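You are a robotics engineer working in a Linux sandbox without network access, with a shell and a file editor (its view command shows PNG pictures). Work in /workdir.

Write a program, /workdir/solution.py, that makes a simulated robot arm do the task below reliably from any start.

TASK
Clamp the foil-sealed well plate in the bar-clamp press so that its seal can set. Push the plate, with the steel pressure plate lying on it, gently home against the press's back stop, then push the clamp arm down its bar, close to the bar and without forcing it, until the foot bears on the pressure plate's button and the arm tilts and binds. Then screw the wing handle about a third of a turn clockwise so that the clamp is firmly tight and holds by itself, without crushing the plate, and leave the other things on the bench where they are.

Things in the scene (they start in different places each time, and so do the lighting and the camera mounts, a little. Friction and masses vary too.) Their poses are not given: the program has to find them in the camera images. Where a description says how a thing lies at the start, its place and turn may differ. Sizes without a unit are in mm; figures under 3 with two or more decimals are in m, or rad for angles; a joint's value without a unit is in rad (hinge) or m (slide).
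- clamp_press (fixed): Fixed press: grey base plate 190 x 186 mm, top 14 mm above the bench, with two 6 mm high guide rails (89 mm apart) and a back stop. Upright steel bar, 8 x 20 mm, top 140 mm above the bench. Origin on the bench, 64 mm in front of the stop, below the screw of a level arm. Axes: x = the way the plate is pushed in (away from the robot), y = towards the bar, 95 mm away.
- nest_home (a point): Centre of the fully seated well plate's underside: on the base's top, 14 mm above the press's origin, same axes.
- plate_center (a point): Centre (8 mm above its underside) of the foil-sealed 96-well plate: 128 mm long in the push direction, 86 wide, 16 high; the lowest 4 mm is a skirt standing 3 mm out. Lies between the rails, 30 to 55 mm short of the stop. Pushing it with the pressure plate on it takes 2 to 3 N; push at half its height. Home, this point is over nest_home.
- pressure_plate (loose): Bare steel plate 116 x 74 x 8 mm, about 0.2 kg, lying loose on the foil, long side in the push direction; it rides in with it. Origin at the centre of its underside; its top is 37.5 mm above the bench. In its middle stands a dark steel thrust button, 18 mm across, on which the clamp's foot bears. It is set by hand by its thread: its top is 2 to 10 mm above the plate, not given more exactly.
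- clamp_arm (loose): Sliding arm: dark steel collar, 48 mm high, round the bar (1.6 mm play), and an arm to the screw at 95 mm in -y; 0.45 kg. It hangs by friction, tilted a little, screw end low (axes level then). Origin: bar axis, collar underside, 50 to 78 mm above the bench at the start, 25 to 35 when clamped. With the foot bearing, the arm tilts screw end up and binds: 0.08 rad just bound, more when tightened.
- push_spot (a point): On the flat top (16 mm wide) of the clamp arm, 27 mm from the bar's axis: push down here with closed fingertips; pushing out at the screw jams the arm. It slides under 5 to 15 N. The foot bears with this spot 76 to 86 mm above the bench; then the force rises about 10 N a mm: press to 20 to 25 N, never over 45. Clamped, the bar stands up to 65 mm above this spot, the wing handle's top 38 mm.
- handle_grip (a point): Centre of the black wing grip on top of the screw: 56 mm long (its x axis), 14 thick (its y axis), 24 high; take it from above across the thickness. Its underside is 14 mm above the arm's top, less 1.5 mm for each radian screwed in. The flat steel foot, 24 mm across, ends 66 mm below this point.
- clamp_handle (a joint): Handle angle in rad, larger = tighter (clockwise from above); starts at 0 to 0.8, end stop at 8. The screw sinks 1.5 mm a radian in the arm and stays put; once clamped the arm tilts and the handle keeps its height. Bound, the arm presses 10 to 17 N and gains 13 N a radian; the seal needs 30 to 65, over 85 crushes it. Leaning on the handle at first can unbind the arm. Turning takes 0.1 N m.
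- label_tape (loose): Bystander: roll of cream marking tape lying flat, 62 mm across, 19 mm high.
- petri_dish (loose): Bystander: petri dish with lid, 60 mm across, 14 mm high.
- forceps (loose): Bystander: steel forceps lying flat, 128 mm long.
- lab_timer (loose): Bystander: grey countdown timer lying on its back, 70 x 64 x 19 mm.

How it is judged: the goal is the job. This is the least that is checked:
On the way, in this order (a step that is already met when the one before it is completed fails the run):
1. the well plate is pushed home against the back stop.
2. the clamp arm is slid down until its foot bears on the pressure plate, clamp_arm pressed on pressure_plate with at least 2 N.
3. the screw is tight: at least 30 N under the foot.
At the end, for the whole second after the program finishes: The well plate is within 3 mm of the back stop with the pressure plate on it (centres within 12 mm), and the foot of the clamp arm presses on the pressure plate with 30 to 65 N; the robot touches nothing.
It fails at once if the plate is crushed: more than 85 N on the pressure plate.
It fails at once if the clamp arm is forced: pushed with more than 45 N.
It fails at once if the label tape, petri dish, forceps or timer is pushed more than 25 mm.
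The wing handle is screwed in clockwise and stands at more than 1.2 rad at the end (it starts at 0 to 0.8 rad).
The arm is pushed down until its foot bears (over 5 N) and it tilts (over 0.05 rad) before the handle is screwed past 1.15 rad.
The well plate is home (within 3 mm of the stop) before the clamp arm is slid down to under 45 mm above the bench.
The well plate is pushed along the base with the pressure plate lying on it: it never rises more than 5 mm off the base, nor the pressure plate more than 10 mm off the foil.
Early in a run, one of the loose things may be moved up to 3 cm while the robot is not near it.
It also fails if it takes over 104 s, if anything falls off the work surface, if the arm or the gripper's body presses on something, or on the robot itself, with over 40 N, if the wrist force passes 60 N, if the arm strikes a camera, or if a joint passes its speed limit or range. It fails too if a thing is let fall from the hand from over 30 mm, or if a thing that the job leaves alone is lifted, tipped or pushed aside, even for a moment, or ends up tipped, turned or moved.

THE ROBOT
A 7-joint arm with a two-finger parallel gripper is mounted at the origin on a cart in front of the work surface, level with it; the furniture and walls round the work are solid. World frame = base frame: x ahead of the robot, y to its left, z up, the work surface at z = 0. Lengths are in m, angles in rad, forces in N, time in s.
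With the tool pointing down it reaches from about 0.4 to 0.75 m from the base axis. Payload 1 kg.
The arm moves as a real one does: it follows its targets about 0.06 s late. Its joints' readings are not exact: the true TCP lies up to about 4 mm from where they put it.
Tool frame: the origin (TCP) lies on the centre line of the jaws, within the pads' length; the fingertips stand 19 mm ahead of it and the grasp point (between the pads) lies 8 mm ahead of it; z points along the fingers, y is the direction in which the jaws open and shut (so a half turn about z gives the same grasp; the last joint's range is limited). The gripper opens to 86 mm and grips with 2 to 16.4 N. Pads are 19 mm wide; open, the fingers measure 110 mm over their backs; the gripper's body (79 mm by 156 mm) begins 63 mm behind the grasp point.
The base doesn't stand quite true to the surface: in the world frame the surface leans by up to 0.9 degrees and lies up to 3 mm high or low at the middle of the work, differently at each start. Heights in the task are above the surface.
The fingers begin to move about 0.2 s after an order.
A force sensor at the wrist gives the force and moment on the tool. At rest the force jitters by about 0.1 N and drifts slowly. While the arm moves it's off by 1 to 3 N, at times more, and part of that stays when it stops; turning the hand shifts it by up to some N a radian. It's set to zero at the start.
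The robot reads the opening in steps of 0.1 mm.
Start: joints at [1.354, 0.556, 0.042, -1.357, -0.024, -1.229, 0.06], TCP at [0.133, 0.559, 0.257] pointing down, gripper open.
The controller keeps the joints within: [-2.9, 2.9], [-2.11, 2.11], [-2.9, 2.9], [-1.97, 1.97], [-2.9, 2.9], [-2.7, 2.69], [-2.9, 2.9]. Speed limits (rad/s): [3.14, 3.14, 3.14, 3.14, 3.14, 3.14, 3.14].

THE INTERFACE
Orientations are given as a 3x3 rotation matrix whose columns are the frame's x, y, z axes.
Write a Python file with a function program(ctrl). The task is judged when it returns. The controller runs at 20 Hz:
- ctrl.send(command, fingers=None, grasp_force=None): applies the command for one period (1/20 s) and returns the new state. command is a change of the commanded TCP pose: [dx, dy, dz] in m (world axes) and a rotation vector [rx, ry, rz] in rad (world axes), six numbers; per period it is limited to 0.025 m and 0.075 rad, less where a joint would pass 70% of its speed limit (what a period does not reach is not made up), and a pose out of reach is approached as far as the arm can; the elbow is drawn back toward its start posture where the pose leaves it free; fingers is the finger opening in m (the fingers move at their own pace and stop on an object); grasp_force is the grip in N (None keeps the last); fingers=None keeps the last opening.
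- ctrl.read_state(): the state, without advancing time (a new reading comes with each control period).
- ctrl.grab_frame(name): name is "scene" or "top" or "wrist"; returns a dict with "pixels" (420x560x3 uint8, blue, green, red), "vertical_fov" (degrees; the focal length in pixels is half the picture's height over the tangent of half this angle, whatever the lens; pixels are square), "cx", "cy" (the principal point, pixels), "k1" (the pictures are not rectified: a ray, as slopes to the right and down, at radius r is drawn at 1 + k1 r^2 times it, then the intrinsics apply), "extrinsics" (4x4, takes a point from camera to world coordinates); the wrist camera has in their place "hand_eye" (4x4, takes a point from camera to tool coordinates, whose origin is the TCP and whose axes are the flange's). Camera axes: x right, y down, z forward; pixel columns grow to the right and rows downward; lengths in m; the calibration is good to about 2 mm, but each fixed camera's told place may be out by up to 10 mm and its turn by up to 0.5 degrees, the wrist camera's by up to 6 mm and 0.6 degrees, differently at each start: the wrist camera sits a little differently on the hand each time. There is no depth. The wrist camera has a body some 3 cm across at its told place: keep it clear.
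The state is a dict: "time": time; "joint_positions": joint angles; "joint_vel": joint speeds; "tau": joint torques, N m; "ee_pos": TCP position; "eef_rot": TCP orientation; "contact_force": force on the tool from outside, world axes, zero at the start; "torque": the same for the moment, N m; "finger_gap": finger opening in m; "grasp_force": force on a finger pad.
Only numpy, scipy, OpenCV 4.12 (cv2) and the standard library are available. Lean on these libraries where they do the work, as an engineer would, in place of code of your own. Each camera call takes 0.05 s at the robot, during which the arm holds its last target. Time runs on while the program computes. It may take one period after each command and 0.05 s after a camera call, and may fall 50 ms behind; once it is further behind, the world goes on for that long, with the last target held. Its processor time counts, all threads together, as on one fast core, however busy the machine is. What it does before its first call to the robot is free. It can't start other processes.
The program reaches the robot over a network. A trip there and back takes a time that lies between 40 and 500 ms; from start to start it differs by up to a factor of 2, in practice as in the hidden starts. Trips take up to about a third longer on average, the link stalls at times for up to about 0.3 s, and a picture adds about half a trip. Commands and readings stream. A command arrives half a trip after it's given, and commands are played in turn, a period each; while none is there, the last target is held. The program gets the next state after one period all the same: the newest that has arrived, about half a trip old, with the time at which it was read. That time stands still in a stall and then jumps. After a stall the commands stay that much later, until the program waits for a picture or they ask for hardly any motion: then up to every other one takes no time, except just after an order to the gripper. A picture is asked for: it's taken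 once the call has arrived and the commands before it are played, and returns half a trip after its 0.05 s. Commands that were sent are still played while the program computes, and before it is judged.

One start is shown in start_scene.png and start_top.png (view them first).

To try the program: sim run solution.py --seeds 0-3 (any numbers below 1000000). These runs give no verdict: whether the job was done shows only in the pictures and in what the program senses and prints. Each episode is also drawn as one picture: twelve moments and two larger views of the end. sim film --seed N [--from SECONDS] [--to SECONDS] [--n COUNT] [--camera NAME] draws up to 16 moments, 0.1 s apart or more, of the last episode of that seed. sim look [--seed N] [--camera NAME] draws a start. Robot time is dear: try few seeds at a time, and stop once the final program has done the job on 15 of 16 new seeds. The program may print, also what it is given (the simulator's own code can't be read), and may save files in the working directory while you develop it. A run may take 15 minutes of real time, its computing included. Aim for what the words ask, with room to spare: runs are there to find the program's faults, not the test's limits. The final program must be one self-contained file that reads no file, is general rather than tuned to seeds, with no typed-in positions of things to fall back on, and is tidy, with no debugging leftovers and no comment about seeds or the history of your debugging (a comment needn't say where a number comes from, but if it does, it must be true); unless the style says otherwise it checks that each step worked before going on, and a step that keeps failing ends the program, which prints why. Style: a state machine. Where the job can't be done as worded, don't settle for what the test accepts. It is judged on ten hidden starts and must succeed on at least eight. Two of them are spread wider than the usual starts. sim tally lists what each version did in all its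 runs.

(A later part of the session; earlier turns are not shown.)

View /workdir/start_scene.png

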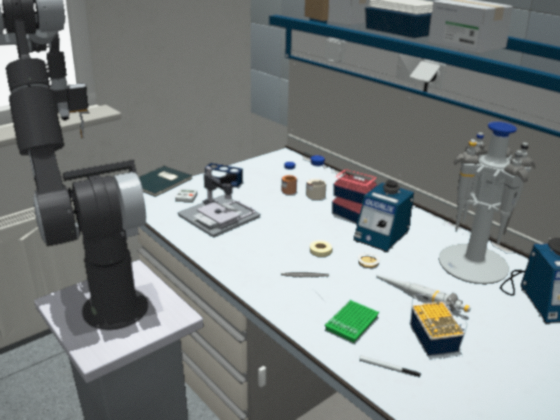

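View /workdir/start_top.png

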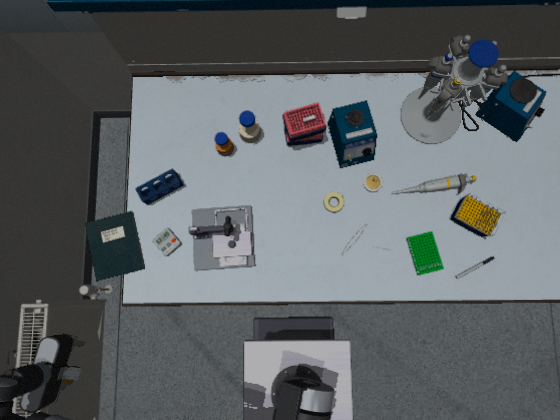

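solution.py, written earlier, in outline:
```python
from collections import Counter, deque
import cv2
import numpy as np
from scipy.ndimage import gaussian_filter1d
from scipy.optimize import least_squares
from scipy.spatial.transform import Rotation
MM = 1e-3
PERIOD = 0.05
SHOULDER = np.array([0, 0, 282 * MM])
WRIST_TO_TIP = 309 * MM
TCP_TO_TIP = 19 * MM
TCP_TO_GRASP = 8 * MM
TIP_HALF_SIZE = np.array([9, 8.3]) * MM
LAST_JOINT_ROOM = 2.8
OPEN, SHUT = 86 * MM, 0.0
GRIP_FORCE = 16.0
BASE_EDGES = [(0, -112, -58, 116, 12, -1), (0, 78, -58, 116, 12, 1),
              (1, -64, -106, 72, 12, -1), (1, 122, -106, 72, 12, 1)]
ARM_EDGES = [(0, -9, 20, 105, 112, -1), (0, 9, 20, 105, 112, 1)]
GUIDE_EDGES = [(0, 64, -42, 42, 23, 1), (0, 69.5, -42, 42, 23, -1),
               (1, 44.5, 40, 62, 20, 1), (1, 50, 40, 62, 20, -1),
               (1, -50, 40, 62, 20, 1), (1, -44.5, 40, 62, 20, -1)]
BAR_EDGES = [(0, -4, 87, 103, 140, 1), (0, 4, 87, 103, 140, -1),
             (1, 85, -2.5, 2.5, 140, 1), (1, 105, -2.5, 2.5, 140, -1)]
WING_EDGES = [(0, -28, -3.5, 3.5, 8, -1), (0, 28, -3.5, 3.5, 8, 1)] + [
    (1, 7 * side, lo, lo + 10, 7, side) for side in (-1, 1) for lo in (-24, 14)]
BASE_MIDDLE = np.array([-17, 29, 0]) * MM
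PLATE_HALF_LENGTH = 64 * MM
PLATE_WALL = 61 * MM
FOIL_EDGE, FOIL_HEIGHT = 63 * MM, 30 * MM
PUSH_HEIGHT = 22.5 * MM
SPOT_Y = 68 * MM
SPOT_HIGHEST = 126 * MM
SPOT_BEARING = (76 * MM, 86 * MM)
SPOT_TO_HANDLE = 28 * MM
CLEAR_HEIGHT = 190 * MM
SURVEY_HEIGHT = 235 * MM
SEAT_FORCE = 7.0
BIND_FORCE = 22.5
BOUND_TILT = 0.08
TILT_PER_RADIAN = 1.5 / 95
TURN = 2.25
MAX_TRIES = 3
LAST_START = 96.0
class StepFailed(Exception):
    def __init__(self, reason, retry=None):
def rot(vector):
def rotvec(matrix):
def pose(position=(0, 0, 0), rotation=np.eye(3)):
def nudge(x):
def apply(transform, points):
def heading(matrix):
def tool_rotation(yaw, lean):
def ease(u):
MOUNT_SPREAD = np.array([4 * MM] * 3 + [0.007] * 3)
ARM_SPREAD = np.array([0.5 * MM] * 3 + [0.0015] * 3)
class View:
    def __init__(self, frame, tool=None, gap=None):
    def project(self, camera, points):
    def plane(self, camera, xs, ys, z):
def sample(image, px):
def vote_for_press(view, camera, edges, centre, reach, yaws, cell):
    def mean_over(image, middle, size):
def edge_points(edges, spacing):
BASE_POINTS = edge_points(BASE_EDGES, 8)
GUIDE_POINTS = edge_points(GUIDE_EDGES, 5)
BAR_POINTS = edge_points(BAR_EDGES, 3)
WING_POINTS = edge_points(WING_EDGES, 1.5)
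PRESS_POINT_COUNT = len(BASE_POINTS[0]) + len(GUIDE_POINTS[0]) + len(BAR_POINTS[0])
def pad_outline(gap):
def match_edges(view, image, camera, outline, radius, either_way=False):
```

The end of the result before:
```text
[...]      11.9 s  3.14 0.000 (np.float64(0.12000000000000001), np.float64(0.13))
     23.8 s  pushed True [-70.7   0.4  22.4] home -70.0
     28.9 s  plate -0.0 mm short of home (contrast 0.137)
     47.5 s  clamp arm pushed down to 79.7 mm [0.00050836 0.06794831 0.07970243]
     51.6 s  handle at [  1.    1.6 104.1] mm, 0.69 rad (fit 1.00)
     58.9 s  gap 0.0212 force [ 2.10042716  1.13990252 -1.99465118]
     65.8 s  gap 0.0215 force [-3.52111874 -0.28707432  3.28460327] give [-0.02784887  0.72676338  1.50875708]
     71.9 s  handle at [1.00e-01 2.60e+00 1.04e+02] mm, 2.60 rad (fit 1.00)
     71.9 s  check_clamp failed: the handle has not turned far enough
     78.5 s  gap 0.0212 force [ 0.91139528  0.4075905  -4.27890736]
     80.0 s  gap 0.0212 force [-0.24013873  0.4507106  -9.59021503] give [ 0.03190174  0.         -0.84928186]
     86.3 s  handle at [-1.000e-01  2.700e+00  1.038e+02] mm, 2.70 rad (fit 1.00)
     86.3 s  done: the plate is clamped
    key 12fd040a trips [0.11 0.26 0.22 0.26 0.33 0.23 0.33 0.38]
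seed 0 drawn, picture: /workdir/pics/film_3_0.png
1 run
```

View /workdir/pics/film_3_0.png

```bash
cd /workdir; cat > pl.py <<'E'
import sys,pickle,numpy as np,cv2
from solution import *
def load(k): return pickle.load(open(f'd/r_{k}.pkl','rb'))
def series(D):
    L=D['log'];P=D['press'];I=np.linalg.inv(P);g=lambda k:np.array([s[k] for s in L])
    R=g('eef_rot');tip=g('ee_pos')+R[:,:,2]*.019
    F=g('contact_force');M=g('torque')
    return dict(t=g('time'),m=apply(I,tip)*1e3,c=apply(I,g('tip')+g('sag'))*1e3,F=F@P[:3,:3],M=M@P[:3,:3],Mz=np.einsum('ij,ij->i',M,R[:,:,2]),q=g('joint_positions'),gap=g('finger_gap')*1e3,gf=g('grasp_force'),yaw=g('yaw'))
def plot(t,rows,fn,W=1600,H=190):
    out=[]
    for name,Y in rows:
        Y=np.array(Y).reshape(len(t),-1);im=np.full((H,W,3),255,np.uint8);lo,hi=Y.min(),Y.max()+1e-6
        X=lambda t_:60+(t_-t[0])/(t[-1]-t[0])*(W-70);Z=lambda y:H-18-(y-lo)/(hi-lo)*(H-26)
        for y in np.linspace(lo,hi,5): cv2.line(im,(60,int(Z(y))),(W,int(Z(y))),(225,)*3);cv2.putText(im,'%.2f'%y,(0,int(Z(y))+4),0,.42,(0,0,0))
        for x in range(int(t[0])+1,int(t[-1])+1): cv2.line(im,(int(X(x)),0),(int(X(x)),H-18),(225,)*3);cv2.putText(im,str(x),(int(X(x))-8,H-4),0,.4,(0,0,0))
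        for i in range(Y.shape[1]): cv2.polylines(im,[np.int32(np.c_[X(t),Z(Y[:,i])])],False,[(0,0,220),(0,160,0),(220,0,0)][i%3],1,cv2.LINE_AA)
        cv2.putText(im,name,(70,20),0,.6,(0,0,0),2);out.append(im)
    cv2.imwrite(fn,np.vstack(out))
if __name__=='__main__':
    S=series(load(sys.argv[1]));a,b=map(float,sys.argv[2:4]);k=(S['t']>a)&(S['t']<b);S={n:v[k] for n,v in S.items()}
    plot(S['t'],[('x',np.c_[S['m'][:,0],S['c'][:,0]]),('z',np.c_[S['m'][:,2],S['c'][:,2]].clip(0,130)),('m-c',(S['m']-S['c']).clip(-8,8)),('F',S['F']),('M',S['M']),('Mz',S['Mz']),('q7',S['q'][:,6]),('gap',np.c_[S['gap'],S['gf']].clip(0,25))],sys.argv[4])
E
python3 pl.py 12fd040a 15 46 m.png;python3 pl.py 12fd040a 55 83 m2.png
```

View /workdir/m.png

View /workdir/m2.png

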